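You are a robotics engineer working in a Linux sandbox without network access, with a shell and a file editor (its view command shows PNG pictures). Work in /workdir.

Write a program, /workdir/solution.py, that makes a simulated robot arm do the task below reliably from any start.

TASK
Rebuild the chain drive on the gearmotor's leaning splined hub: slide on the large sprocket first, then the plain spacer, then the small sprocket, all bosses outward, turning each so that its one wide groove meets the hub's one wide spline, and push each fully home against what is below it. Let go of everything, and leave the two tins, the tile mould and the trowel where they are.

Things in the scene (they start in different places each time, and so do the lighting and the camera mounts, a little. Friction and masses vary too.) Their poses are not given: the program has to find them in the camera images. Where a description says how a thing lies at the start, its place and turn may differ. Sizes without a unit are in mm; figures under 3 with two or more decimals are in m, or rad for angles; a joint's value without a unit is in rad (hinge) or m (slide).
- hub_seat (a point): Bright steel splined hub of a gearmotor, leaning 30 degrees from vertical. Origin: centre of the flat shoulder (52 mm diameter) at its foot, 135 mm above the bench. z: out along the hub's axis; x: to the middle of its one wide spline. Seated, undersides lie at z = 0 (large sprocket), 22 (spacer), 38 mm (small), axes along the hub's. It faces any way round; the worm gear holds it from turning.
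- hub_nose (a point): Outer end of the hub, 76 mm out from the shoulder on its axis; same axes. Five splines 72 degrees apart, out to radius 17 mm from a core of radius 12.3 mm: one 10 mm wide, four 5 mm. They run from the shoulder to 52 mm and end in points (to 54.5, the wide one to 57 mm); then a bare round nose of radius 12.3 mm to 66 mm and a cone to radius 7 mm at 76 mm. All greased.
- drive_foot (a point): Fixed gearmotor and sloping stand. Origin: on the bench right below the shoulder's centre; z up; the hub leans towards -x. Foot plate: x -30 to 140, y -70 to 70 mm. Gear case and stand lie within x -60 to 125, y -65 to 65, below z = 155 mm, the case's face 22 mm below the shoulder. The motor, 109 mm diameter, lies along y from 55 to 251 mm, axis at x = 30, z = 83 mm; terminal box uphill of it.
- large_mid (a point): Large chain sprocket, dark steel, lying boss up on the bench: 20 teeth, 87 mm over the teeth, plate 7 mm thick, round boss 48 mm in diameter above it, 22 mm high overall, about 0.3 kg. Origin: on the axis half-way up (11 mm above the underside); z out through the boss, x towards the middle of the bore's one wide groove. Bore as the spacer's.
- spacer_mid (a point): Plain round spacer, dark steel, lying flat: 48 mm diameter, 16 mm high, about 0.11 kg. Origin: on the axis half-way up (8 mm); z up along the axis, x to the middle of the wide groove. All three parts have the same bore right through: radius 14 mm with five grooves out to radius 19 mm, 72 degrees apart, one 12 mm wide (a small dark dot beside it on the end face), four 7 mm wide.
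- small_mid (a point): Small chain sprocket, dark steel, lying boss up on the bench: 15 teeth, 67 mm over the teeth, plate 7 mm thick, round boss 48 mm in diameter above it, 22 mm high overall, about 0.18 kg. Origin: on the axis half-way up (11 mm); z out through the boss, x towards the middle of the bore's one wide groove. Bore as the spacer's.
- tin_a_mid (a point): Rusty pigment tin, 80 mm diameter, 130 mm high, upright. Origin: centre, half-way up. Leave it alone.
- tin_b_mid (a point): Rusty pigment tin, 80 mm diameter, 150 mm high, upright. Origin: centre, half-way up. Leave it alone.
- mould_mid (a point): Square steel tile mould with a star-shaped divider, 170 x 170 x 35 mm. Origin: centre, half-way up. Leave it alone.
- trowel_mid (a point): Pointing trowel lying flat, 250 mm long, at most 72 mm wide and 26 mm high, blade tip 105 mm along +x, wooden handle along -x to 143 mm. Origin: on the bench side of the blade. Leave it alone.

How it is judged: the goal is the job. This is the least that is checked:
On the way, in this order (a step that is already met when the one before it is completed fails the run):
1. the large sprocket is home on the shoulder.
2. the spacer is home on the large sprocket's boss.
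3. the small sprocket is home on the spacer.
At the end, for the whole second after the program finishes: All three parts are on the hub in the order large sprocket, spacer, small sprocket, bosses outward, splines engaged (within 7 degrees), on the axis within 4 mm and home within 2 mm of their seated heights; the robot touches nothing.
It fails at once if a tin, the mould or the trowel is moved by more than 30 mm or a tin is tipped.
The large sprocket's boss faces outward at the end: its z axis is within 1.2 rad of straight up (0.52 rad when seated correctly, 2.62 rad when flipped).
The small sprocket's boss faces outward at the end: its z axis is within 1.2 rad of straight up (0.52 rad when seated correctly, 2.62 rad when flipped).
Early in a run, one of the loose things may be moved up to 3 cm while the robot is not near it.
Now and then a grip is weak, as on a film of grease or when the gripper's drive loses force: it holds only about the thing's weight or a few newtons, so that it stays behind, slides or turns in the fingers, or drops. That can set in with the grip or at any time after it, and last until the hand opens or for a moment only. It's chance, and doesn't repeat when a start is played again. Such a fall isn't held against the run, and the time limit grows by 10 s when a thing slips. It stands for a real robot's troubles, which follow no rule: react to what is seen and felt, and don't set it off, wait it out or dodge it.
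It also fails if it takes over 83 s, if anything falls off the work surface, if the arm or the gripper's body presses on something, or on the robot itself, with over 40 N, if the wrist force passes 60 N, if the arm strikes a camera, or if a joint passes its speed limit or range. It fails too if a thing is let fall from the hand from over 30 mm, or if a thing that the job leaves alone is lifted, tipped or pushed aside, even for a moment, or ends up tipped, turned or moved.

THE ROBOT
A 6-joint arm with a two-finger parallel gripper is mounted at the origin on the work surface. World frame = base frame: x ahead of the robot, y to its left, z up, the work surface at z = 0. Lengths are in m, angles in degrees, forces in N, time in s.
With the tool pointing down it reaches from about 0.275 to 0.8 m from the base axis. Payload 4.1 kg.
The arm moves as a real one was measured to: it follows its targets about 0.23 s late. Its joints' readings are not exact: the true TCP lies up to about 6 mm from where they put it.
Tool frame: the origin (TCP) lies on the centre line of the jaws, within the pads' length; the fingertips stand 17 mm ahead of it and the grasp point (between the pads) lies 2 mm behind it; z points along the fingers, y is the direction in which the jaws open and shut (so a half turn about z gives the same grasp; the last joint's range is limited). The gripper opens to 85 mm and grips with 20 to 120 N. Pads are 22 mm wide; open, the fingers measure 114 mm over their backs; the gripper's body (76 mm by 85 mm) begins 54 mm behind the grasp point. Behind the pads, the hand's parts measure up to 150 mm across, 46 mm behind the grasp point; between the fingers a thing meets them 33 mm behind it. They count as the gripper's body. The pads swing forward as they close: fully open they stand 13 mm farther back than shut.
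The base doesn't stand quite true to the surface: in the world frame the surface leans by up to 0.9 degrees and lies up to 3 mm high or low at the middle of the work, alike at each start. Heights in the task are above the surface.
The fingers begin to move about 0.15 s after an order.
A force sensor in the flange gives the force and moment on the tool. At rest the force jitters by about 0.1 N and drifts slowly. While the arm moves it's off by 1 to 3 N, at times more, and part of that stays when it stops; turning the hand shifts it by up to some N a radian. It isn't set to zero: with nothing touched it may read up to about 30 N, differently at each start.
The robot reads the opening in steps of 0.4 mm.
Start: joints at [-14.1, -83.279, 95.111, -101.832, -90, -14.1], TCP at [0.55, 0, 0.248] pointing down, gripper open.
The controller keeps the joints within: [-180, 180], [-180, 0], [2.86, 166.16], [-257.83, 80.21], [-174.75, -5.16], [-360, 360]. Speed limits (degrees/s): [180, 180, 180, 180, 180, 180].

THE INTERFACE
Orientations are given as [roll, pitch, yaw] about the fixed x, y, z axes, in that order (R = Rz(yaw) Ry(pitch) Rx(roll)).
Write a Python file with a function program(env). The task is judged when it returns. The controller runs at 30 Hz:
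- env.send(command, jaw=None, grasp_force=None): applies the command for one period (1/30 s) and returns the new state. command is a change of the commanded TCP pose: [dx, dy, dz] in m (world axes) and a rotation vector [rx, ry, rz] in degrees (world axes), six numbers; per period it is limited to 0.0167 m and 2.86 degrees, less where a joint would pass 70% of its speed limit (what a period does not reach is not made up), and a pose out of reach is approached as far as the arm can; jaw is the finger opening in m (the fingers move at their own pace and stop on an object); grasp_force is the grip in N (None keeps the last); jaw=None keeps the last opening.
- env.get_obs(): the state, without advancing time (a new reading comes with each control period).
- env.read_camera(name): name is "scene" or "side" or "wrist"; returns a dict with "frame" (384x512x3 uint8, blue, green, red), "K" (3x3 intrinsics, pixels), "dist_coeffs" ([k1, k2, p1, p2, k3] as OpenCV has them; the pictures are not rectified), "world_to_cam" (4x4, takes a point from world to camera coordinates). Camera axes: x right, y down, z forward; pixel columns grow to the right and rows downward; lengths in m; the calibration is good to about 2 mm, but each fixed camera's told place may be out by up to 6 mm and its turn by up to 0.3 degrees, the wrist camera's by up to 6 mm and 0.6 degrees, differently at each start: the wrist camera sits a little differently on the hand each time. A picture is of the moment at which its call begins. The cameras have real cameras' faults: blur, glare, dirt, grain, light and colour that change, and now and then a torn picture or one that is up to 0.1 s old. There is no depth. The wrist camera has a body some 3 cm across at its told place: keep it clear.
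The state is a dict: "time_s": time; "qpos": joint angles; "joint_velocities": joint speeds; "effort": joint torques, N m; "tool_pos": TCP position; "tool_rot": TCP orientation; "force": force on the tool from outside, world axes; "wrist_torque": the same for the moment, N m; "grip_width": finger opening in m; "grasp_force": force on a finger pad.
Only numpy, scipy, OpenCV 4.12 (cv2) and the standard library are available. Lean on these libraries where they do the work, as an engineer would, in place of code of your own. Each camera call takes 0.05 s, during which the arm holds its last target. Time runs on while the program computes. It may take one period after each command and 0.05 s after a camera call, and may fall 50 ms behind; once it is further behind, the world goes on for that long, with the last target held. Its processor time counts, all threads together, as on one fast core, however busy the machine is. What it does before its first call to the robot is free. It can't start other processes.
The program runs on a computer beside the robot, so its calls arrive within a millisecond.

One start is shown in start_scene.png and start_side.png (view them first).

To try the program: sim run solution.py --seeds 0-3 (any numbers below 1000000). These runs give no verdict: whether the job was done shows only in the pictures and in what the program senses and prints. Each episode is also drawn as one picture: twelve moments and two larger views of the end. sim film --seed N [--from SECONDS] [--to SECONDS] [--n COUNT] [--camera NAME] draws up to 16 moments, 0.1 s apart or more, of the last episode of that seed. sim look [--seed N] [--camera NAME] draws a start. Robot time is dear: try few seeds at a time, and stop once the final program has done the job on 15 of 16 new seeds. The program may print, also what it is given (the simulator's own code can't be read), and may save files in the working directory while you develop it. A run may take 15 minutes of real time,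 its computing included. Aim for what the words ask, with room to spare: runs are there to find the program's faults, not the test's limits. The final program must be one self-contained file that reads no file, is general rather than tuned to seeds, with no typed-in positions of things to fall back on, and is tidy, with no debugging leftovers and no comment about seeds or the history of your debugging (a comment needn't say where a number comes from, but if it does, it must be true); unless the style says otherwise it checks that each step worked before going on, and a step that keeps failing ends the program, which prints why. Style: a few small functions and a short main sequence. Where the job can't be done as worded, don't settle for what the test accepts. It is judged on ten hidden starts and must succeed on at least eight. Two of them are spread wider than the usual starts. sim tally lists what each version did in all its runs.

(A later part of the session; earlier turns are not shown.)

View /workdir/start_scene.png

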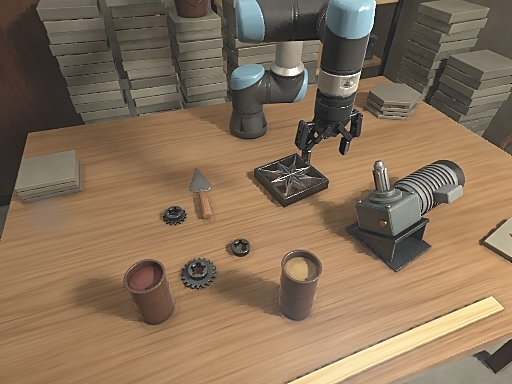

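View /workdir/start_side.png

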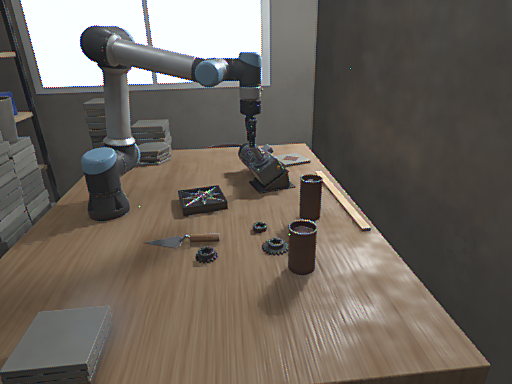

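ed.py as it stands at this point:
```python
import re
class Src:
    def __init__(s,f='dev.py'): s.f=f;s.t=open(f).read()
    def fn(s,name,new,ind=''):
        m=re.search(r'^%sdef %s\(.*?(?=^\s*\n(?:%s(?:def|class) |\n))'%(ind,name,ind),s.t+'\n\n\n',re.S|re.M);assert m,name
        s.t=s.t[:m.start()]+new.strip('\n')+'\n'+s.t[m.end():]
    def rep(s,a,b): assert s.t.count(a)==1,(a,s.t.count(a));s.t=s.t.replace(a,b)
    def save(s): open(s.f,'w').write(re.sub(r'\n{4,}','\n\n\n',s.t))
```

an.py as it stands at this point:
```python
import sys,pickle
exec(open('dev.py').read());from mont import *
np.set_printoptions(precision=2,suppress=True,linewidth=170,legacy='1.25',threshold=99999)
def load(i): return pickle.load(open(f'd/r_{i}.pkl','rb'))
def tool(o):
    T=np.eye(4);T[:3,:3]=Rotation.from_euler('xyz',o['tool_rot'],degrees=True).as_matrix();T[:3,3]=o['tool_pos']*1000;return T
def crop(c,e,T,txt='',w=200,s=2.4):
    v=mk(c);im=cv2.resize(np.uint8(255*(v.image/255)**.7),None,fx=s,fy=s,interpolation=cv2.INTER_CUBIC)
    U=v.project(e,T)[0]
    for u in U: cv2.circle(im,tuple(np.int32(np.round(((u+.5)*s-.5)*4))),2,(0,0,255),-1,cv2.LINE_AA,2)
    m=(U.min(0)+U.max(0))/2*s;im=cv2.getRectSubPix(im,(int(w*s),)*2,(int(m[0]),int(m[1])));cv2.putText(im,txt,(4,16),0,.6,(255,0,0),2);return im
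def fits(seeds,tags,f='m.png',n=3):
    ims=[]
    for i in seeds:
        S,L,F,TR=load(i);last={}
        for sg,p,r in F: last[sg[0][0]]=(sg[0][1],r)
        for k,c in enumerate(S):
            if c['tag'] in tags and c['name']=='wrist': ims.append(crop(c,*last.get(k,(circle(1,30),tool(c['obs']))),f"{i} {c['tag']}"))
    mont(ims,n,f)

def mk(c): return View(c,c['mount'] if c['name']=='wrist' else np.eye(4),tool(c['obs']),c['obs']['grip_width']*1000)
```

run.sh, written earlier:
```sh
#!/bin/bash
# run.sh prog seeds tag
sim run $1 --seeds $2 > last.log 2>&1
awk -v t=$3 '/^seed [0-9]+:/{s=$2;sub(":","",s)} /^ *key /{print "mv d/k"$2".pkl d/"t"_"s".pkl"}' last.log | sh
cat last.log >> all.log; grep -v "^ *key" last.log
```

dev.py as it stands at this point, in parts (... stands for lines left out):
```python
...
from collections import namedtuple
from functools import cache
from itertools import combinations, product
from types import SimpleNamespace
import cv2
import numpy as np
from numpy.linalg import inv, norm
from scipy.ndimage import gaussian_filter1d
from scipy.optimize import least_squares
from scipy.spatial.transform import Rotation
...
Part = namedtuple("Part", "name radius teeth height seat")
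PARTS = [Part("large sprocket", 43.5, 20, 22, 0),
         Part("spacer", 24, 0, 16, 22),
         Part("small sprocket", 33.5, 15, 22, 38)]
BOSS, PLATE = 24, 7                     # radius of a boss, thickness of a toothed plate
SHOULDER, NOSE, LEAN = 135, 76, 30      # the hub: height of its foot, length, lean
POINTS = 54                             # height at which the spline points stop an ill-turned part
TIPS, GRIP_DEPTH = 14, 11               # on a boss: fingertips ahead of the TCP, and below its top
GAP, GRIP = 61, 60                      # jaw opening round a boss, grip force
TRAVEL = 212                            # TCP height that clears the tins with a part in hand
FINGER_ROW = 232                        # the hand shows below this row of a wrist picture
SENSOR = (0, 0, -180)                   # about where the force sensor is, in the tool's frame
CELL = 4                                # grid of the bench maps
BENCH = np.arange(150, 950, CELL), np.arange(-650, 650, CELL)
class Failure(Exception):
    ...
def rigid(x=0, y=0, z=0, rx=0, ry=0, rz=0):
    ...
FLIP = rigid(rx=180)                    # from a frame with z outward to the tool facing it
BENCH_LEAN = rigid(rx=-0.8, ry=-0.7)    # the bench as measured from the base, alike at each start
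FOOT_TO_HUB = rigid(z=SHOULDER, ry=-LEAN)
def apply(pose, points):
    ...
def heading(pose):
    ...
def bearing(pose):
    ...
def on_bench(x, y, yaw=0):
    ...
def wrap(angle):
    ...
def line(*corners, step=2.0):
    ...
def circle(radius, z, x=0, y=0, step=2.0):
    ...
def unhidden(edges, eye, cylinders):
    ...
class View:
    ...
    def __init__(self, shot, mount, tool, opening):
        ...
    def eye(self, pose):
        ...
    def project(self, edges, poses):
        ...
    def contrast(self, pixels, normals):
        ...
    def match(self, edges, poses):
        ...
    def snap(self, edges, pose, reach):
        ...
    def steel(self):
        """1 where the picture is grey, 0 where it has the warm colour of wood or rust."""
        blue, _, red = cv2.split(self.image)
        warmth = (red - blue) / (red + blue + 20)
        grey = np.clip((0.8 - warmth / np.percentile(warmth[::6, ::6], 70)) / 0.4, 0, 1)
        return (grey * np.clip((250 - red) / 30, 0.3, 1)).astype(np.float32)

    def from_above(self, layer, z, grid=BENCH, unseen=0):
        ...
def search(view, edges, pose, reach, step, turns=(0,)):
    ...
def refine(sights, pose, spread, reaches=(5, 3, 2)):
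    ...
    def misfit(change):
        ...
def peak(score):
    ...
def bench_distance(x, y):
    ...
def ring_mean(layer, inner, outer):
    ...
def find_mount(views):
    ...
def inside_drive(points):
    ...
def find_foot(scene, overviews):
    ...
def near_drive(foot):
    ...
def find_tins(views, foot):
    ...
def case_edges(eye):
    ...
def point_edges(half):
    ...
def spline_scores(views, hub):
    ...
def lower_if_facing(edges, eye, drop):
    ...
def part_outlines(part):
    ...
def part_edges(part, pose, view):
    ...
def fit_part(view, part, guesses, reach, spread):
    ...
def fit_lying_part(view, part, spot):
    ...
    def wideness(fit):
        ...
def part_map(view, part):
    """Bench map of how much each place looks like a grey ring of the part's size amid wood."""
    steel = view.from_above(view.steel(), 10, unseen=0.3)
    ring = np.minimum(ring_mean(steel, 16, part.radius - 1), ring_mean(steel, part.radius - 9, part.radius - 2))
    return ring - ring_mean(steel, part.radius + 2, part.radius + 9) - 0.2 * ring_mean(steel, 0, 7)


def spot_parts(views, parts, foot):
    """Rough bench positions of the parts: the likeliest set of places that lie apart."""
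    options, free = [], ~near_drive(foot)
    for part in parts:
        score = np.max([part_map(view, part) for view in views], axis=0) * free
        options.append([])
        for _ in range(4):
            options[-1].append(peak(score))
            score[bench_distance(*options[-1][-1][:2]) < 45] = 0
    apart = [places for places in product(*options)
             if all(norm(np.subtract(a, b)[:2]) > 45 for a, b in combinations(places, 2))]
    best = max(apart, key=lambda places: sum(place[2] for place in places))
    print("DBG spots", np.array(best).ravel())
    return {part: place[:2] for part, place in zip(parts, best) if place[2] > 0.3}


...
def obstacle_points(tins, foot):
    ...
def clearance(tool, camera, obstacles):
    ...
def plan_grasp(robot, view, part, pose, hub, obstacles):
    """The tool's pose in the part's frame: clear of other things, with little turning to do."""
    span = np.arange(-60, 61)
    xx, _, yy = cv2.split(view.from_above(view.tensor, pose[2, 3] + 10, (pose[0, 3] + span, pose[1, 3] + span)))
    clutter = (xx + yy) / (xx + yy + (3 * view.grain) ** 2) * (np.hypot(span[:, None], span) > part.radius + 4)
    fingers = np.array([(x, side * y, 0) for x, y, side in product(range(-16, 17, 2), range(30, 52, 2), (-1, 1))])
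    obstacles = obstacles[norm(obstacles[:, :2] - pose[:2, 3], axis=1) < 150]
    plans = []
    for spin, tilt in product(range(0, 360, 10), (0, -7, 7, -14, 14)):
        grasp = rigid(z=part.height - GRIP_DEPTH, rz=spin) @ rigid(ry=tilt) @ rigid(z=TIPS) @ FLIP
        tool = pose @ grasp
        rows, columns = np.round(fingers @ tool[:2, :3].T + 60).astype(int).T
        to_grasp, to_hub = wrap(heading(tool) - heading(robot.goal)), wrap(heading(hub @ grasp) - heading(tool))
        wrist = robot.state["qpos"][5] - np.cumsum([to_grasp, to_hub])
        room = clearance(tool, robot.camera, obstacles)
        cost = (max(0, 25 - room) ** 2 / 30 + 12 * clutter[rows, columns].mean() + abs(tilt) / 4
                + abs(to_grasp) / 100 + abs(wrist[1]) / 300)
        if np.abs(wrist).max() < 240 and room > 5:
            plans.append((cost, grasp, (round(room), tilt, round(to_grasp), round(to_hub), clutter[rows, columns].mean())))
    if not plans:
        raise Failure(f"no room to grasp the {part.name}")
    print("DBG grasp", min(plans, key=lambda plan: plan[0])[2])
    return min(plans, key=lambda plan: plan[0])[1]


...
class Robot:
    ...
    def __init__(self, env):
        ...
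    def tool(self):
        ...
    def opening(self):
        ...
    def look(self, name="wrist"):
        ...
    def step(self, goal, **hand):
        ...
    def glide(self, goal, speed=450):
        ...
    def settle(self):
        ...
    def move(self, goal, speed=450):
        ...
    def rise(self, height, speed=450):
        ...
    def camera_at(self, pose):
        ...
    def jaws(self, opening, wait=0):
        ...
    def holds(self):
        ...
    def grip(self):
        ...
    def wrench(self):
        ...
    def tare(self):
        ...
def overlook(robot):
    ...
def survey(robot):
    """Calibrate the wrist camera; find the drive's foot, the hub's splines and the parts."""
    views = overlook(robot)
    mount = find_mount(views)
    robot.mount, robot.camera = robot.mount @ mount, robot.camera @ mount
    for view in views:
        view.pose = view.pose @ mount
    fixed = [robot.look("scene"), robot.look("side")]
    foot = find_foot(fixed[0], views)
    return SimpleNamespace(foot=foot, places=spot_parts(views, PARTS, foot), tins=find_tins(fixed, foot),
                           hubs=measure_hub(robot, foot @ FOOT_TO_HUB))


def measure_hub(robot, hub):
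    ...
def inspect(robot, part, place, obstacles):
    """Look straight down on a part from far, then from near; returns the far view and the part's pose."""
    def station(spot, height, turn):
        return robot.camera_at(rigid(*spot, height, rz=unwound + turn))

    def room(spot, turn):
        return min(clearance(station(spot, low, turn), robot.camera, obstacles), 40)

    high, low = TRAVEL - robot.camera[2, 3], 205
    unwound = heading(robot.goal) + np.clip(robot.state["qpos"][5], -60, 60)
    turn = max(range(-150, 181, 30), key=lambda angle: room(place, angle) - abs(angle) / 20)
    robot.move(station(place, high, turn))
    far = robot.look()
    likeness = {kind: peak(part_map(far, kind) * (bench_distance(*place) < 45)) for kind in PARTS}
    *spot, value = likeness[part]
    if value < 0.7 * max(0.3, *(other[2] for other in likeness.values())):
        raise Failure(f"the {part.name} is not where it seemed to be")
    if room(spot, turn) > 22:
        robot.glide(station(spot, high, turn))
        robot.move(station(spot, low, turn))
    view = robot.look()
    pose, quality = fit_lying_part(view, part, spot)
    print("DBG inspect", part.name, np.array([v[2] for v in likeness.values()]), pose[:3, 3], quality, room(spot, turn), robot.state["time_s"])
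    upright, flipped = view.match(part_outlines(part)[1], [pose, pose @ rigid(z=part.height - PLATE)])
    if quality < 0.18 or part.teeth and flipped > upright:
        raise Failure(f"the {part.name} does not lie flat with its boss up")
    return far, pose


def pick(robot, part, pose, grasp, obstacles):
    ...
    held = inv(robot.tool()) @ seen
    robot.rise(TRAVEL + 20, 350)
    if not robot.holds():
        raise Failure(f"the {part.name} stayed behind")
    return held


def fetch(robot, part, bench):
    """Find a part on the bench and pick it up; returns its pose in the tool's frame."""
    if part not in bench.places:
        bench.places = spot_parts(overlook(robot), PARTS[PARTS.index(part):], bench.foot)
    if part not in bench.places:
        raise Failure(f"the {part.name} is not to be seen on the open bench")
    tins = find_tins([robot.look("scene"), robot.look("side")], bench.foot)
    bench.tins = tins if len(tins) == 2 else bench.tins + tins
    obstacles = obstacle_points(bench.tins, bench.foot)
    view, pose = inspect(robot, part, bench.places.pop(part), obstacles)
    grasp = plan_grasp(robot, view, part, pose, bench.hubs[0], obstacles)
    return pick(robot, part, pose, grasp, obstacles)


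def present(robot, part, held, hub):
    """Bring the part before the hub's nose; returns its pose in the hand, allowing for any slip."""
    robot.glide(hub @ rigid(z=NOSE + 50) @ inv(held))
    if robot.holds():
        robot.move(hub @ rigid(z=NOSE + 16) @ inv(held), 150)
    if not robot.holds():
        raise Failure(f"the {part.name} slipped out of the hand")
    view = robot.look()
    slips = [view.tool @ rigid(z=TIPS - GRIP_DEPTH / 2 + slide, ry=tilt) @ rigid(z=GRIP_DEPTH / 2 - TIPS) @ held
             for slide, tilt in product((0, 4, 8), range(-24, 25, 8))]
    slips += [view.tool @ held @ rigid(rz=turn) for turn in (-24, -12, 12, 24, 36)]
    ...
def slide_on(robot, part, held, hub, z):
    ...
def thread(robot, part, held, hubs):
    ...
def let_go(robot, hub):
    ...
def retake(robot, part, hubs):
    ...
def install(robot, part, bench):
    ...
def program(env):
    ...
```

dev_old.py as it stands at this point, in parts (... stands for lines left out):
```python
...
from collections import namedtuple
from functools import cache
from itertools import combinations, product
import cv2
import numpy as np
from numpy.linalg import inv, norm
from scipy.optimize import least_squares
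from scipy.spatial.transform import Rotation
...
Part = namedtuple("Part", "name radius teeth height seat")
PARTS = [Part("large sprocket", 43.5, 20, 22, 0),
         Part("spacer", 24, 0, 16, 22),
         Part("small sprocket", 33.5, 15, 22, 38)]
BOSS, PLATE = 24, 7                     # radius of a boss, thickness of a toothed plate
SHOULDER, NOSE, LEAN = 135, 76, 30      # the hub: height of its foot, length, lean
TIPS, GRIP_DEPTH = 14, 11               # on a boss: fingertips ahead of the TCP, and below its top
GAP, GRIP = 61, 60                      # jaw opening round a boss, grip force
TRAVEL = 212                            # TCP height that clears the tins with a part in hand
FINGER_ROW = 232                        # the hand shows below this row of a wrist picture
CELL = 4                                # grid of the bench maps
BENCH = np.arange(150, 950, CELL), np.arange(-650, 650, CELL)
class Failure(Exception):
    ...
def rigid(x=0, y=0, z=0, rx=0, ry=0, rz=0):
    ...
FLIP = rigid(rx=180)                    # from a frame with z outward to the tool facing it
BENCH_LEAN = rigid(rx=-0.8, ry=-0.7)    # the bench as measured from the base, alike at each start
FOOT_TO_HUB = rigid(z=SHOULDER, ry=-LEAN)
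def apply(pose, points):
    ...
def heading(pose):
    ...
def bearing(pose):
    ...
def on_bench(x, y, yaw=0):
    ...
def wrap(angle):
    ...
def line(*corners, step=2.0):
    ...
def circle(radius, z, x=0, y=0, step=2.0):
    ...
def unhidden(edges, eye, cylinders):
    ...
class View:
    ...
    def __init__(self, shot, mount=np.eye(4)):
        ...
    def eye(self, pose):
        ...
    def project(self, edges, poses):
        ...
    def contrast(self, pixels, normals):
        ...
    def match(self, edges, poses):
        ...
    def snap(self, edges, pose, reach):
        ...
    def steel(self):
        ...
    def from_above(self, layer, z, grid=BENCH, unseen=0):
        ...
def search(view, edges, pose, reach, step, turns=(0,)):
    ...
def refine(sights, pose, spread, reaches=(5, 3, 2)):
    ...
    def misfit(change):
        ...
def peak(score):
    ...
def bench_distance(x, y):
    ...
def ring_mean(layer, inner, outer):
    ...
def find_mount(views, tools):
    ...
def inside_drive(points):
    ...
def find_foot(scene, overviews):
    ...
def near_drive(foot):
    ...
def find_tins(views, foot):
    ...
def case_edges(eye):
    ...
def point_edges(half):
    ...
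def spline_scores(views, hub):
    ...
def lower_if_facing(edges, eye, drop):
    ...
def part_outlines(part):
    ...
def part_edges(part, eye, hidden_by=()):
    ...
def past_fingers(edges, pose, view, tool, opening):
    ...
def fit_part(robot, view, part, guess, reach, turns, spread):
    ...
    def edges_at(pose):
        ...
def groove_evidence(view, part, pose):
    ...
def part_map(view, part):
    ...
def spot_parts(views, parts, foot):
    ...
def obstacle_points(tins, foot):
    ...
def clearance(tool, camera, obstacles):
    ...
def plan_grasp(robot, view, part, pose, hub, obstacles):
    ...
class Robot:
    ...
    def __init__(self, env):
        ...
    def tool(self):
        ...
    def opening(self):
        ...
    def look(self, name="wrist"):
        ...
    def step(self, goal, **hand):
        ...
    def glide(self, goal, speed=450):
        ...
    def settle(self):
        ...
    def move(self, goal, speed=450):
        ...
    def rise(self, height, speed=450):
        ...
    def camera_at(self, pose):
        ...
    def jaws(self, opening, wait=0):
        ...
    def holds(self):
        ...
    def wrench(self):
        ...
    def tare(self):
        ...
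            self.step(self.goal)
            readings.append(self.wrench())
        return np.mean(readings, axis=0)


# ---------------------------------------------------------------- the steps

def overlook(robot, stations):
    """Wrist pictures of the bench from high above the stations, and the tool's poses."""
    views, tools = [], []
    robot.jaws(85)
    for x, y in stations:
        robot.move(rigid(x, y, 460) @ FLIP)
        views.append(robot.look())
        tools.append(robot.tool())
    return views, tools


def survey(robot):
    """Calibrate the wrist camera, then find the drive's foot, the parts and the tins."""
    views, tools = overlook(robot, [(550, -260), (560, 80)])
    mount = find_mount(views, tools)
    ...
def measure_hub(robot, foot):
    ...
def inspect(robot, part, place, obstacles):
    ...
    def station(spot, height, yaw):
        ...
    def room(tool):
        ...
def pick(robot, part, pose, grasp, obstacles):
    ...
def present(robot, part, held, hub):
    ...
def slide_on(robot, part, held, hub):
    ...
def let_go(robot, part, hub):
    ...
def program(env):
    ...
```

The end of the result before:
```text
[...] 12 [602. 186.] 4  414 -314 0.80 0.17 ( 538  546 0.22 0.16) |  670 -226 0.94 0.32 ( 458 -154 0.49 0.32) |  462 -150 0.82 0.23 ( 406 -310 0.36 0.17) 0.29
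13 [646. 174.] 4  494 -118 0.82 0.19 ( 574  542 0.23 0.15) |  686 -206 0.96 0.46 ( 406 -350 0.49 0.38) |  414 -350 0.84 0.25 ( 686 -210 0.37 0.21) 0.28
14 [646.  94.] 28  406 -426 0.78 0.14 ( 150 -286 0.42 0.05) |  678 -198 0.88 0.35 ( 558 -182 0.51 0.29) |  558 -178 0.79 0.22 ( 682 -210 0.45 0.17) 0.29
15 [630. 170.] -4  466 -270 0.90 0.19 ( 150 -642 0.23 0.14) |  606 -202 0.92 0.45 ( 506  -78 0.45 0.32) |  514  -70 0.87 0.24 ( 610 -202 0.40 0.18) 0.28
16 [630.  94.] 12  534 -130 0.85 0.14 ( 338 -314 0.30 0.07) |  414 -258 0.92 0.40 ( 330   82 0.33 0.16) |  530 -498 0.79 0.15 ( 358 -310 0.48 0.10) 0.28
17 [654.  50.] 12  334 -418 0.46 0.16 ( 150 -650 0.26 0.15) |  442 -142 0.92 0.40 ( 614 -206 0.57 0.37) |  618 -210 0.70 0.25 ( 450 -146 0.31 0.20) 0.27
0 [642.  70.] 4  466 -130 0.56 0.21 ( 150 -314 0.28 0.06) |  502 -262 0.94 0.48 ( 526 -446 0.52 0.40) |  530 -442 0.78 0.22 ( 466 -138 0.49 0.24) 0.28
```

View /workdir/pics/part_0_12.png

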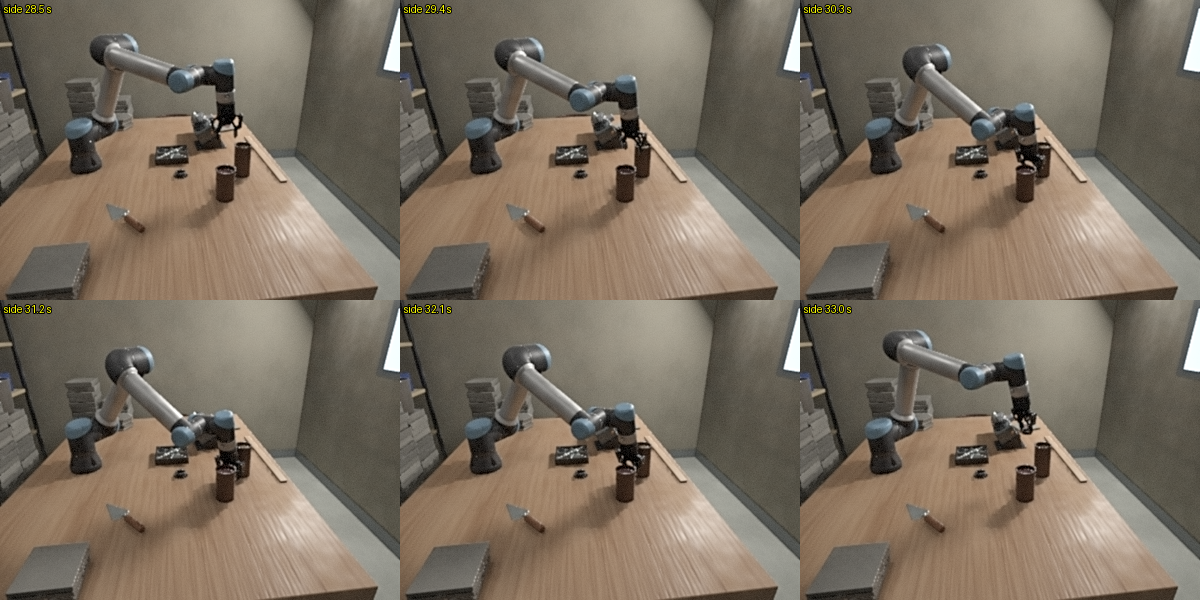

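```bash
cd /workdir; python3 - <<'E'
from ed import *
s=Src()
s.rep('(red + blue + 20)','(red + blue + 120)');s.rep('(0.8 - warmth / np.percentile(warmth[::6, ::6], 70)) / 0.4','(0.75 - warmth / np.percentile(warmth[::6, ::6], 70)) / 0.35')
s.fn('spot_parts','''
def spot_parts(views, parts, free):
    """Rough positions of the parts on the free cells of the bench: the likeliest places that lie apart."""
    options = []
    for part in parts:
        score = np.max([part_map(view, part) for view in views], axis=0) * free
        options.append([])
        for _ in range(4):
            options[-1].append(peak(score))
            score[bench_distance(*options[-1][-1][:2]) < 45] = 0
    apart = [places for places in product(*options)
             if all(norm(np.subtract(a, b)[:2]) > 45 for a, b in combinations(places, 2))]
    best = max(apart, key=lambda places: sum(place[2] for place in places), default=())
    print("DBG spots", np.array(best).ravel())
    return {part: place[:2] for part, place in zip(parts, best) if place[2] > 0.38}
''')
s.fn('overlook','''
def overlook(robot, stations):
    """Wrist pictures of the work area from high above the stations."""
    robot.jaws(85)
    views = []
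    for x, y in stations:
        robot.move(rigid(x, y, 460) @ FLIP)
        views.append(robot.look())
    return views
''')
s.rep('views = overlook(robot)','views = overlook(robot, [(550, -260), (550, 80)])')
s.rep('''    return SimpleNamespace(foot=foot, places=spot_parts(views, PARTS, foot), tins=find_tins(fixed, foot),
                           hubs=measure_hub(robot, foot @ FOOT_TO_HUB))''','''    free = ~near_drive(foot) & (BENCH[0][:, None] > 190) & (bench_distance(0, 0) < 850)
    return SimpleNamespace(foot=foot, free=free, places=spot_parts(views + fixed[:1], PARTS, free),
                           tins=find_tins(fixed, foot), hubs=measure_hub(robot, foot @ FOOT_TO_HUB))''')
s.fn('fetch','''
def fetch(robot, part, bench):
    """Find a part on the bench and pick it up; returns its pose in the tool's frame."""
    if part not in bench.places:
        views = overlook(robot, [(520, -20), (470, -330)]) + [robot.look("scene")]
        bench.places = spot_parts(views, PARTS[PARTS.index(part):], bench.free)
    if part not in bench.places:
        raise Failure(f"the {part.name} is not to be seen, boss up, on the open bench")
    tins = find_tins([robot.look("scene"), robot.look("side")], bench.foot)
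    bench.tins = tins if len(tins) == 2 else bench.tins + tins
    obstacles = obstacle_points(bench.tins, bench.foot)
    view, pose, upright = inspect(robot, part, bench.places.pop(part), obstacles)
    if not upright:
        bench.free = bench.free * np.where(bench_distance(*pose[:2, 3]) < 30, 0.7, 1)
        raise Failure(f"what looked like the {part.name} is something else or does not lie flat, boss up")
    bench.places[part] = pose[:2, 3]
    held = pick(robot, part, pose, plan_grasp(robot, view, part, pose, bench.hubs[0], obstacles), obstacles)
    del bench.places[part]
    return held
''')
s.rep('''    if quality < 0.18 or part.teeth and flipped > upright:
        raise Failure(f"the {part.name} does not lie flat with its boss up")
    return far, pose
''','''    return far, pose, quality > 0.18 and (upright > flipped or not part.teeth)
''')
s.rep("Look straight down on a part from far, then from near; returns the far view and the part's pose.","Look down on a part from far, then near; returns the far view, its pose and whether it lies boss up.")
s.rep('(0, -7, 7, -14, 14)','range(-21, 22, 7)');s.rep('rigid(z=part.height - GRIP_DEPTH, rz=spin)','rigid(z=part.height - GRIP_DEPTH + abs(tilt) / 8, rz=spin)')
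s.rep("Rough positions of the parts on the free cells of the bench: the likeliest places that lie apart.","Rough positions of the parts: the likeliest places, weighted by the map `free`, that lie apart.")
s.save()
E
python3 -c "
from an import *
for i in range(1,18):
  L=load(i)[1];g=np.array([(o['time_s'],o['grip_width']*1e3,o['grasp_force']) for o in L])
  m=(g[:,1]<50)&(g[:,2]<52);r=np.flatnonzero(np.diff(np.r_[0,m,0])).reshape(-1,2)
  print(i,[(round(g[a,0],1),b-a,round(g[a:b,2].min())) for a,b in r if b-a>2])
"
cat > inject.py <<'E'

_send=Rec.send;ST=dict(open=0,done=set(),part=0);_install=install;_fl=fit_lying_part
def install(r,p,b): ST.update(part=PARTS.index(p),b=b,r=r);return _install(r,p,b)
def fit_lying_part(v,p,s):
    P,q=_fl(v,p,s)
    if 'turn' in MODE[ST['part']]: P=P@rigid(rz=heading(inv(ST['b'].hubs[0])@ST['b'].hubs[1]))
    return P,q
def send(s,c,**k):
    if 'jaw' in k: ST['jaw']=k['jaw']
    if 'b' in ST and ST['part'] not in ST['done'] and s.L[-1]['grasp_force']>50:
        m=MODE[ST['part']];T=ST['r'].tool();h=(inv(ST['b'].hubs[0])@T)[:3,3];on=norm(h[:2])<20
        if ('lift' in m and T[2,3]>42) or('air' in m and T[2,3]>225) or ('nose' in m and on and h[2]<88) or ('low' in m and on and h[2]<55):
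            ST['done'].add(ST['part']);ST['open']=10;print('INJECT',m,s.L[-1]['time_s'])
    if ST['open']:
        ST['open']-=1;k['jaw']=.0505 if ST['open'] else ST['jaw']
    return _send(s,c,**k)
Rec.send=send
E
cat > inj.sh <<'E'
(cat dev.py wrap.py inject.py; echo "MODE=$2") > trial.py; ./run.sh trial.py $1 r | sed 's/    DBG //; s/(forces smoothed.*limit)//' | grep -v "^mount\|^tins\|printed\|^groove\|^near"
E
bash inj.sh 17 "['lift','turn nose','nose']"; bash inj.sh 18 "['turn nose','air','turn']"
```

```text
1 []
2 []
3 []
4 []
5 []
6 []
7 []
8 [(36.0, 3, 14)]
9 []
10 [(14.4, 6, 0), (29.1, 6, 0), (44.9, 6, 0)]
11 [(15.1, 6, 0), (32.0, 6, 0), (50.8, 6, 0)]
12 [(14.5, 6, 0), (31.4, 6, 0), (47.1, 6, 0)]
13 [(13.9, 6, 0), (31.2, 6, 0), (46.2, 6, 0)]
14 [(14.4, 6, 0), (31.6, 6, 0), (45.7, 6, 0), (46.2, 3, 12)]
15 [(15.1, 7, 1), (33.2, 6, 0), (47.2, 6, 0)]
16 [(13.8, 6, 0), (30.1, 6, 0), (48.2, 6, 0)]
17 [(14.2, 6, 0), (29.6, 7, 0)]
seed 17: stopped at 83.00 s: out of time (83.0 s, 0.33 s of it while the program computed)
  peaks : {'wrist_N': 37.53, 'joint_speed': 0.58}
spots [ 334.   -418.      0.46  442.   -142.      0.92  618.   -210.      0.7 ]
hub [646.33  49.34 140.79] 10.24 [259, 43, 331, 187, 115] [95.99 62.99 59.4  58.75 55.19] 74.1 8.38
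inspect large sprocket [0.72 0.1  0.37] [ 336.07 -415.99    6.09] 0.43 40 11.82
grasp (100, 0, -3, -49, 0.046093937)
    INJECT lift 14.9
    Mishap: the large sprocket stayed behind.
inspect large sprocket [0.77 0.11 0.36] [ 337.68 -419.51    6.88] 0.43 40 18.62
grasp (100, 0, 1, -43, 0.028557288)
held [ 2.16  0.79 -2.05] -0.2 0.44 [ 2.66  0.75 -2.75] 0.45 45.42 24.57
slid 1.87 [ 0.09 -1.96 -0.13] 16.52 8 45.42 29.55
    The large sprocket is home.
inspect spacer [0.06 0.85 0.33] [ 442.47 -138.47    4.76] 0.47 40 33.73
grasp (100, 0, -24, 80, 0.05487373)
    Mishap: the grip is too weak.
inspect spacer [0.07 0.85 0.32] [ 442.09 -139.29    6.81] 0.46 40 40.43
grasp (100, 0, -39, 83, 0.053352468)
held [0.09 0.06 0.24] 2.48 0.35 [-0.8  -0.04  1.6 ] 0.37 45.42 46.52
    INJECT turn nose 48.2
    Mishap: the spacer slipped in the hand on the hub.
slid 0.02 [ 0.   -0.1  -0.11] 7.99 8 47.0 55.7
    The spacer is home.
inspect small sprocket [0.2  0.36 0.7 ] [ 616.17 -204.43    8.3 ] 0.41 40 59.42
grasp (25, 0, -27, 59, 0.05428353)
held [ 0.92  0.28 -0.67] -0.75 0.31 [ 1.37  0.6  -1.62] 0.32 45.42 66.0
slid 31.46 [ 0.02  0.   -0.02] 6.93 0 45.42 68.58
slid 31.67 [-0.07  0.08  0.19] 8.55 0 45.42 73.62
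slid 31.23 [-0.34  0.   -0.13] 7.19 0 45.42 77.75
slid 31.11 [ 0.1  -0.02 -0.27] 7.07 0 45.42 82.82
seed 17 drawn, picture: /workdir/pics/film_44_17.png
1 run
seed 18: stopped at 83.00 s: out of time (83.0 s, 0.37 s of it while the program computed)
  peaks : {'wrist_N': 32.82, 'joint_speed': 0.58}
spots [ 618.   -162.      0.7   422.   -398.      0.69  426.   -238.      0.7 ]
hub [607.1  151.04 139.78] 0.52 [168, 96, 24, 312, 240] [61.42 46.53 45.88 36.55 35.32] 51.71 8.47
hub [607.09 151.06 139.78] 0.5 [168, 24, 96, 312, 240] [88.63 62.09 59.54 56.09 50.9 ] 68.99 9.97
inspect large sprocket [0.61 0.17 0.2 ] [ 622.8  -156.36    6.3 ] 0.39 40 13.13
grasp (31, 0, 36, -118, 0.013767267)
held [0.09 0.19 0.05] -0.18 0.23 [ 0.15  0.47 -0.12] 0.26 45.42 20.43
    INJECT turn nose 22.52
slid 54.6 [0.95 1.72 0.4 ] 7.66 0 44.24 23.98
slid 7.59 [-2.76  0.    0.44] 8.12 0 44.24 42.95
    Mishap: the large sprocket stopped short of its seat.
slid 0.52 [0.3  0.03 0.57] 15.96 8 45.42 50.38
    The large sprocket is home.
inspect spacer [0.08 0.69 0.32] [ 417.96 -403.14    7.18] 0.46 40 55.07
grasp (100, 0, -5, 140, 0.07472938)
    INJECT air 58.92
    Mishap: the spacer slipped out of the hand.
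spots [ 502.   -306.      0.71  426.   -238.      0.67]
inspect spacer [0.09 0.7  0.39] [ 502.03 -310.21    8.15] 0.48 40 67.75
grasp (48, 0, -54, 124, 0.04124864)
held [0.21 0.43 0.01] -1.05 0.34 [-0.04  0.24  0.42] 0.34 45.03 75.5
slid 2.43 [ 0.    0.   -0.23] 9.41 8 45.03 79.55
    The spacer is home.
seed 18 drawn, picture: /workdir/pics/film_45_18.png
1 run
```

```bash
cd /workdir; ls d/r_18*; python3 -c "
from an import *
S,L,F,T=load(17);H=[r for sg,p,r in F if len(sg)>3][-1]
for o in L[::3]:
  t=o['time_s']
  if 36.3<t<37.6 or 48<t<56: print(round(t,2),(inv(H)@tool(o))[:3,3],o['force']@H[:3,:3],round(o['grip_width']*1000,1),round(o['grasp_force'],1))
T=np.array(load(18)[3]);print(T[(T[:,0]>22)&(T[:,0]<43)][::15][:,[0,2,3,4,5,6,7,8,9,10,11]])
for i,a,b in((8,35.8,36.3),(14,46.1,46.4)): print([(round(o['grip_width']*1000,1),round(o['grasp_force'])) for o in load(i)[1] if a<o['time_s']<b])
"; sim film --seed 17 --from 48 --to 57 --n 12 --camera wrist
```

```text
d/r_18.pkl
36.32 [-260.96 -149.56   16.29] [ 8.   -2.26 -7.91] 59.6 0.0
36.42 [-260.98 -149.56   16.26] [ 8.09 -2.21 -7.62] 50.2 0.0
36.52 [-260.95 -149.57   16.26] [ 9.13 -1.71 -4.59] 47.8 3.3
36.62 [-260.65 -149.75   16.4 ] [12.1  -1.17  2.43] 46.2 39.2
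36.72 [-260.44 -149.85   16.52] [12.38 -0.59  2.72] 45.4 59.5
36.82 [-260.64 -149.76   16.41] [ 7.65 -1.86 -8.58] 46.6 24.6
36.92 [-260.9  -149.61   16.29] [ 8.49 -2.31 -6.75] 47.0 20.3
37.02 [-260.88 -149.62   16.29] [ 8.43 -1.93 -6.83] 47.0 20.1
37.12 [-260.92 -149.6    16.28] [ 7.98 -1.96 -7.27] 52.9 0.0
37.22 [-260.92 -149.59   16.28] [ 8.08 -1.99 -7.7 ] 64.8 0.0
37.32 [-260.89 -149.6    16.3 ] [ 8.03 -1.98 -7.76] 65.2 0.0
37.42 [-260.88 -149.56   16.39] [ 7.64 -2.16 -8.93] 65.2 0.0
37.52 [-256.69 -149.63   23.78] [  7.74  -1.01 -10.46] 65.2 0.0
48.07 [ 0.16  0.34 90.66] [ 5.78 -0.02 -7.45] 45.4 61.4
48.17 [ 0.15  0.34 88.3 ] [ 5.54 -0.15 -7.02] 45.4 61.4
48.27 [ 0.16  0.35 85.85] [ 4.95 -0.33 -7.44] 45.4 61.4
48.37 [ 0.17  0.36 83.39] [ 5.46  0.28 -6.69] 46.6 23.6
48.47 [ 0.27  0.33 81.07] [ 6.15 -0.17 -6.3 ] 50.6 0.0
48.57 [ 0.25  0.35 79.09] [ 6.25  0.22 -6.16] 50.6 0.0
48.67 [ 0.26  0.35 77.4 ] [ 6.42 -0.38 -6.18] 49.0 0.0
48.77 [ 1.06 -2.42 77.1 ] [ -3.32 -29.85  24.64] 36.3 24.4
48.87 [ 1.17 -3.26 77.23] [ -0.36 -24.21  13.67] 35.5 18.4
48.97 [ 1.02 -2.33 77.12] [ 5.51 -1.22 -4.09] 41.5 1.1
49.07 [ 0.65 -0.91 76.74] [ 6.2   0.11 -6.61] 56.1 0.0
49.17 [ 0.66 -0.9  76.83] [ 6.3   0.03 -6.46] 64.8 0.0
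49.27 [ 0.66 -0.94 76.92] [ 6.44  0.22 -6.91] 65.2 0.0
49.37 [ 0.46 -0.97 80.32] [ 5.67 -0.46 -6.88] 65.2 0.0
49.47 [ 0.62 -1.06 90.06] [ 5.95  0.86 -8.14] 65.2 0.0
49.57 [  0.86  -1.17 103.74] [ 5.98  0.37 -6.68] 65.2 0.0
49.67 [  1.04  -1.22 119.3 ] [ 7.19 -0.83 -6.91] 65.2 0.0
49.77 [  1.57  -1.17 130.64] [ 6.12 -0.18 -4.21] 65.2 0.0
49.87 [  1.02  -0.72 124.95] [ 6.43 -0.1  -6.22] 65.2 0.0
49.97 [  0.31  -0.36 117.98] [ 6.16  0.82 -5.95] 65.2 0.0
50.07 [  0.1   -0.15 114.2 ] [ 5.67 -0.34 -6.3 ] 65.2 0.0
50.17 [  0.03  -0.08 112.42] [ 6.38 -0.13 -6.98] 65.2 0.0
50.27 [  0.01  -0.01 111.6 ] [ 5.86 -0.39 -6.62] 65.2 0.0
50.37 [  0.01  -0.   111.26] [ 5.91 -0.37 -6.59] 65.2 0.0
50.47 [  0.09  -0.02 110.42] [ 6.11  0.15 -6.17] 65.2 0.0
50.57 [  0.12  -0.01 106.82] [ 5.96 -0.8  -5.85] 65.2 0.0
50.67 [  0.13  -0.04 101.1 ] [ 5.89 -0.49 -5.4 ] 65.2 0.0
50.77 [ 0.11 -0.04 94.28] [ 6.06  0.67 -6.52] 65.2 0.0
50.87 [ 0.1  -0.05 86.97] [ 5.41  0.07 -6.65] 65.2 0.0
50.97 [-0.02 -0.01 80.96] [ 6.13 -0.33 -7.34] 65.2 0.0
51.07 [-0.04 -0.02 77.74] [ 5.92  0.06 -6.5 ] 65.2 0.0
51.17 [-0.02 -0.02 76.19] [ 5.85 -0.18 -6.73] 65.2 0.0
51.27 [-0.03  0.01 75.49] [ 5.64  0.13 -6.1 ] 65.2 0.0
51.37 [-0.01  0.   75.21] [ 5.68  0.1  -6.26] 65.2 0.0
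51.47 [-0.01  0.03 75.09] [ 5.81  0.07 -6.32] 63.6 0.0
51.57 [ 0.01  0.01 75.03] [ 5.98  0.48 -6.44] 50.6 0.1
51.67 [ 0.09  0.34 75.06] [ 5.85  4.31 -3.9 ] 47.8 1.7
51.77 [ 0.18  0.05 75.21] [ 3.8  -0.73  0.18] 45.8 6.6
51.87 [ 0.27 -0.5  75.42] [  0.1  -10.41  10.43] 42.7 18.5
51.97 [ 0.43 -2.92 76.12] [ -3.77 -23.99  15.7 ] 35.5 28.4
52.07 [ 0.42 -2.99 76.09] [ -3.58 -23.31  15.48] 35.5 27.9
52.17 [ 0.44 -2.98 76.11] [ -3.7  -23.27  15.42] 35.5 27.8
52.27 [ 0.28 -1.01 75.47] [ 6.51  0.25 -5.59] 46.2 0.5
52.37 [ 0.   -0.12 75.05] [ 6.16 -0.11 -6.55] 60.4 0.0
52.47 [ 0.01 -0.01 74.98] [ 6.24 -0.08 -6.43] 60.8 0.0
52.57 [ 0.11 -0.02 73.47] [ 6.1  -0.43 -5.81] 60.8 0.0
52.67 [ 0.13 -0.03 69.13] [ 6.22 -1.21 -6.  ] 60.8 0.0
52.77 [ 0.12 -0.02 63.06] [ 5.66  0.28 -5.73] 60.8 0.0
52.87 [ 0.12 -0.05 56.13] [ 5.56 -0.07 -5.71] 60.8 0.0
52.97 [ 0.02 -0.03 49.49] [ 6.52 -0.53 -6.59] 60.8 0.0
53.07 [ 0.01 -0.02 45.55] [ 5.66 -0.27 -5.91] 60.8 0.0
53.17 [-0.03 -0.   43.54] [ 6.47  0.32 -6.28] 60.8 0.0
53.27 [-0.03  0.02 42.66] [ 6.4 -0.1 -5.8] 60.8 0.0
53.37 [-0.04  0.   42.26] [ 6.27 -0.48 -5.89] 60.8 0.0
53.47 [ 0.01 -0.   42.12] [ 6.18 -0.17 -6.14] 60.8 0.0
53.57 [-0.    0.   42.05] [ 6.17 -0.24 -6.13] 51.4 0.0
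53.67 [ 0.1   0.34 42.07] [ 5.76  3.56 -2.89] 48.6 10.5
53.77 [ 0.16  0.33 42.16] [ 4.72  3.74 -1.27] 47.0 53.6
53.87 [ 0.17  0.33 42.17] [ 4.94  3.59 -1.82] 47.0 60.6
53.97 [ 0.14  0.35 42.14] [ 4.91  3.46 -1.83] 47.0 60.6
54.07 [ 0.15  0.35 42.16] [ 4.88  3.52 -1.75] 47.0 60.6
54.17 [ 0.08  0.28 42.41] [ 6.7   2.91 -6.97] 47.0 61.4
54.27 [-0.05  0.33 43.77] [ 5.98  2.65 -8.02] 47.0 61.6
54.37 [-0.08  0.31 44.85] [ 6.33  2.27 -8.25] 47.0 61.6
54.47 [-0.07  0.3  45.42] [ 6.19  2.36 -8.34] 47.0 61.6
54.57 [-0.05  0.3  45.7 ] [ 6.1   2.13 -8.33] 47.0 61.6
54.67 [-0.06  0.3  45.78] [ 6.34  2.48 -8.31] 47.0 61.6
54.77 [-0.06  0.34 45.66] [ 6.14  2.45 -7.38] 47.0 61.6
54.87 [-0.03  0.36 45.3 ] [ 6.45  2.41 -7.6 ] 47.0 61.6
54.97 [ 0.    0.35 44.83] [ 6.26  2.45 -7.06] 47.0 61.6
55.07 [-0.    0.35 44.27] [ 6.35  2.49 -7.23] 47.0 61.6
55.17 [ 0.02  0.35 43.71] [ 6.23  2.7  -6.62] 47.0 61.7
55.27 [ 0.    0.36 43.09] [ 6.36  2.78 -6.79] 47.0 61.6
55.37 [ 0.09  0.36 42.59] [ 5.46  2.79 -3.7 ] 47.0 61.8
55.47 [ 0.18  0.3  42.14] [3.66 3.   1.33] 47.0 62.1
55.57 [ 0.24  0.29 41.95] [2.9  3.31 2.5 ] 47.0 62.2
55.67 [ 0.21  0.32 42.02] [ 4.42  3.03 -0.18] 47.0 62.0
55.77 [ 0.17  0.3  42.05] [ 4.94  2.78 -1.54] 47.0 62.0
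55.87 [ 0.18  0.38 42.09] [ 4.67  2.05 -2.16] 47.0 61.9
55.97 [ 0.11  0.28 42.  ] [ 5.76 -0.09 -6.35] 57.7 0.0
[[22.02 63.1  68.39 -0.45  2.36 -0.39  2.04  0.    0.01 -0.   45.42]
 [22.52 58.03 61.9   1.51  5.34  2.35  1.99  0.08  1.01  0.1  45.42]
 [23.02 51.03 54.27  7.28  6.68 14.7  26.25  0.16  1.28  0.26 45.03]
 [23.52 54.16 54.48 -0.47 -0.72 -7.75  9.4   0.95  1.72  0.71 44.24]
 [27.45 79.53 79.75 -0.02 -0.33 -0.64  0.07  0.    0.    0.   44.24]
 [27.95 71.43 75.19 -7.09 -0.8   3.25  6.07 -0.22  0.    0.09 44.24]
 [28.45 73.22 72.57 -8.71 -1.21  1.91  9.53 -1.66  0.    0.16 44.24]
 [28.95 67.92 70.94 -4.13 -0.51 -0.4   1.58 -2.48  0.    0.16 44.24]
 [29.45 56.88 60.73 -1.79  0.03  1.02  0.4  -2.61  0.    0.21 44.24]
 [29.95 49.88 52.78 -1.64 -0.41  1.79  3.8  -2.62  0.    0.22 44.24]
 [30.45 44.89 49.21 -2.6   0.73  2.04  9.84 -2.59  0.    0.3  44.24]
 [30.95 46.66 47.12  1.8  -0.33 -0.93  1.81 -2.66  0.    0.32 44.24]
 [31.45 45.65 45.   -1.17  0.27  0.57  8.74 -2.66  0.    0.32 44.24]
 [31.95 39.86 43.82 -1.83  1.2  -0.21 10.39 -2.65  0.    0.32 44.24]
 [32.45 41.23 41.79  1.56  0.78 -1.44  2.06 -2.64  0.    0.32 44.24]
 [32.95 40.26 39.67 -0.59  1.25  0.78  8.71 -2.63  0.    0.32 44.24]
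 [33.45 34.48 38.42 -1.33  1.12  0.34  9.76 -2.62  0.    0.32 44.24]
 [33.95 35.81 36.4   1.43  0.44  1.19  3.3  -2.61  0.    0.35 44.24]
 [34.45 34.92 34.33 -0.69  0.34  0.3   9.56 -2.61  0.    0.54 44.24]
 [34.95 29.16 33.13 -1.71  0.9  -1.8  10.32 -2.59  0.    0.24 44.24]
 [35.45 30.57 31.16  1.81 -0.01 -2.61  2.98 -2.59  0.    0.57 44.24]
 [35.95 29.67 29.07 -0.92  0.62  0.76 10.04 -2.57  0.    0.41 44.24]
 [36.45 23.94 27.89 -1.36  1.19  1.07 10.13 -2.55  0.    0.42 44.24]
 [36.95 25.35 25.9   1.66  0.37 -1.38  2.69 -2.55  0.    0.42 44.24]
 [37.45 24.43 23.81 -1.11  1.    0.02  9.31 -2.54  0.    0.43 44.24]
 [37.95 18.67 22.64 -2.08  1.16 -1.52 10.75 -2.54  0.    0.42 44.24]
 [38.45 20.05 20.64  1.51  0.62 -0.38  2.99 -2.54  0.    0.42 44.24]
 [38.95 19.13 18.54 -1.26  0.92  0.24  9.57 -2.53  0.    0.43 44.24]
 [39.45 13.39 17.34 -1.29  1.57  0.7  10.6  -2.52  0.    0.43 44.24]
 [39.95 14.79 15.36  1.88  0.24  0.54  2.73 -2.51  0.    0.43 44.24]
 [40.45 13.83 13.22 -1.18  1.53 -0.6   9.38 -2.5   0.    0.44 44.24]
 [40.95  8.08 12.04 -1.65  1.49  0.01 10.14 -2.5   0.    0.44 44.24]
 [41.45  9.45 10.02  1.45  0.52 -1.25  2.65 -2.5   0.    0.44 44.24]
 [41.95  8.51  7.91 -1.19  1.42 -0.38 10.21 -2.5   0.    0.44 44.24]
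 [42.45  7.55  7.5  -0.27  0.77 -0.58 10.45 -2.76  0.    0.44 44.24]]
[(45.4, 61), (45.4, 61), (45.4, 61), (45.4, 61), (45.4, 61), (45.4, 61), (46.6, 33), (47.4, 14), (46.2, 36), (45.4, 63), (45.4, 63), (45.4, 63), (45.4, 63), (45.4, 63), (45.4, 63)]
[(45.8, 60), (45.8, 61), (45.8, 61), (47.0, 22), (47.4, 12), (46.2, 39), (45.4, 64), (45.4, 64), (45.4, 64)]
picture: /workdir/pics/part_1_17.png
```

View /workdir/pics/part_1_17.png

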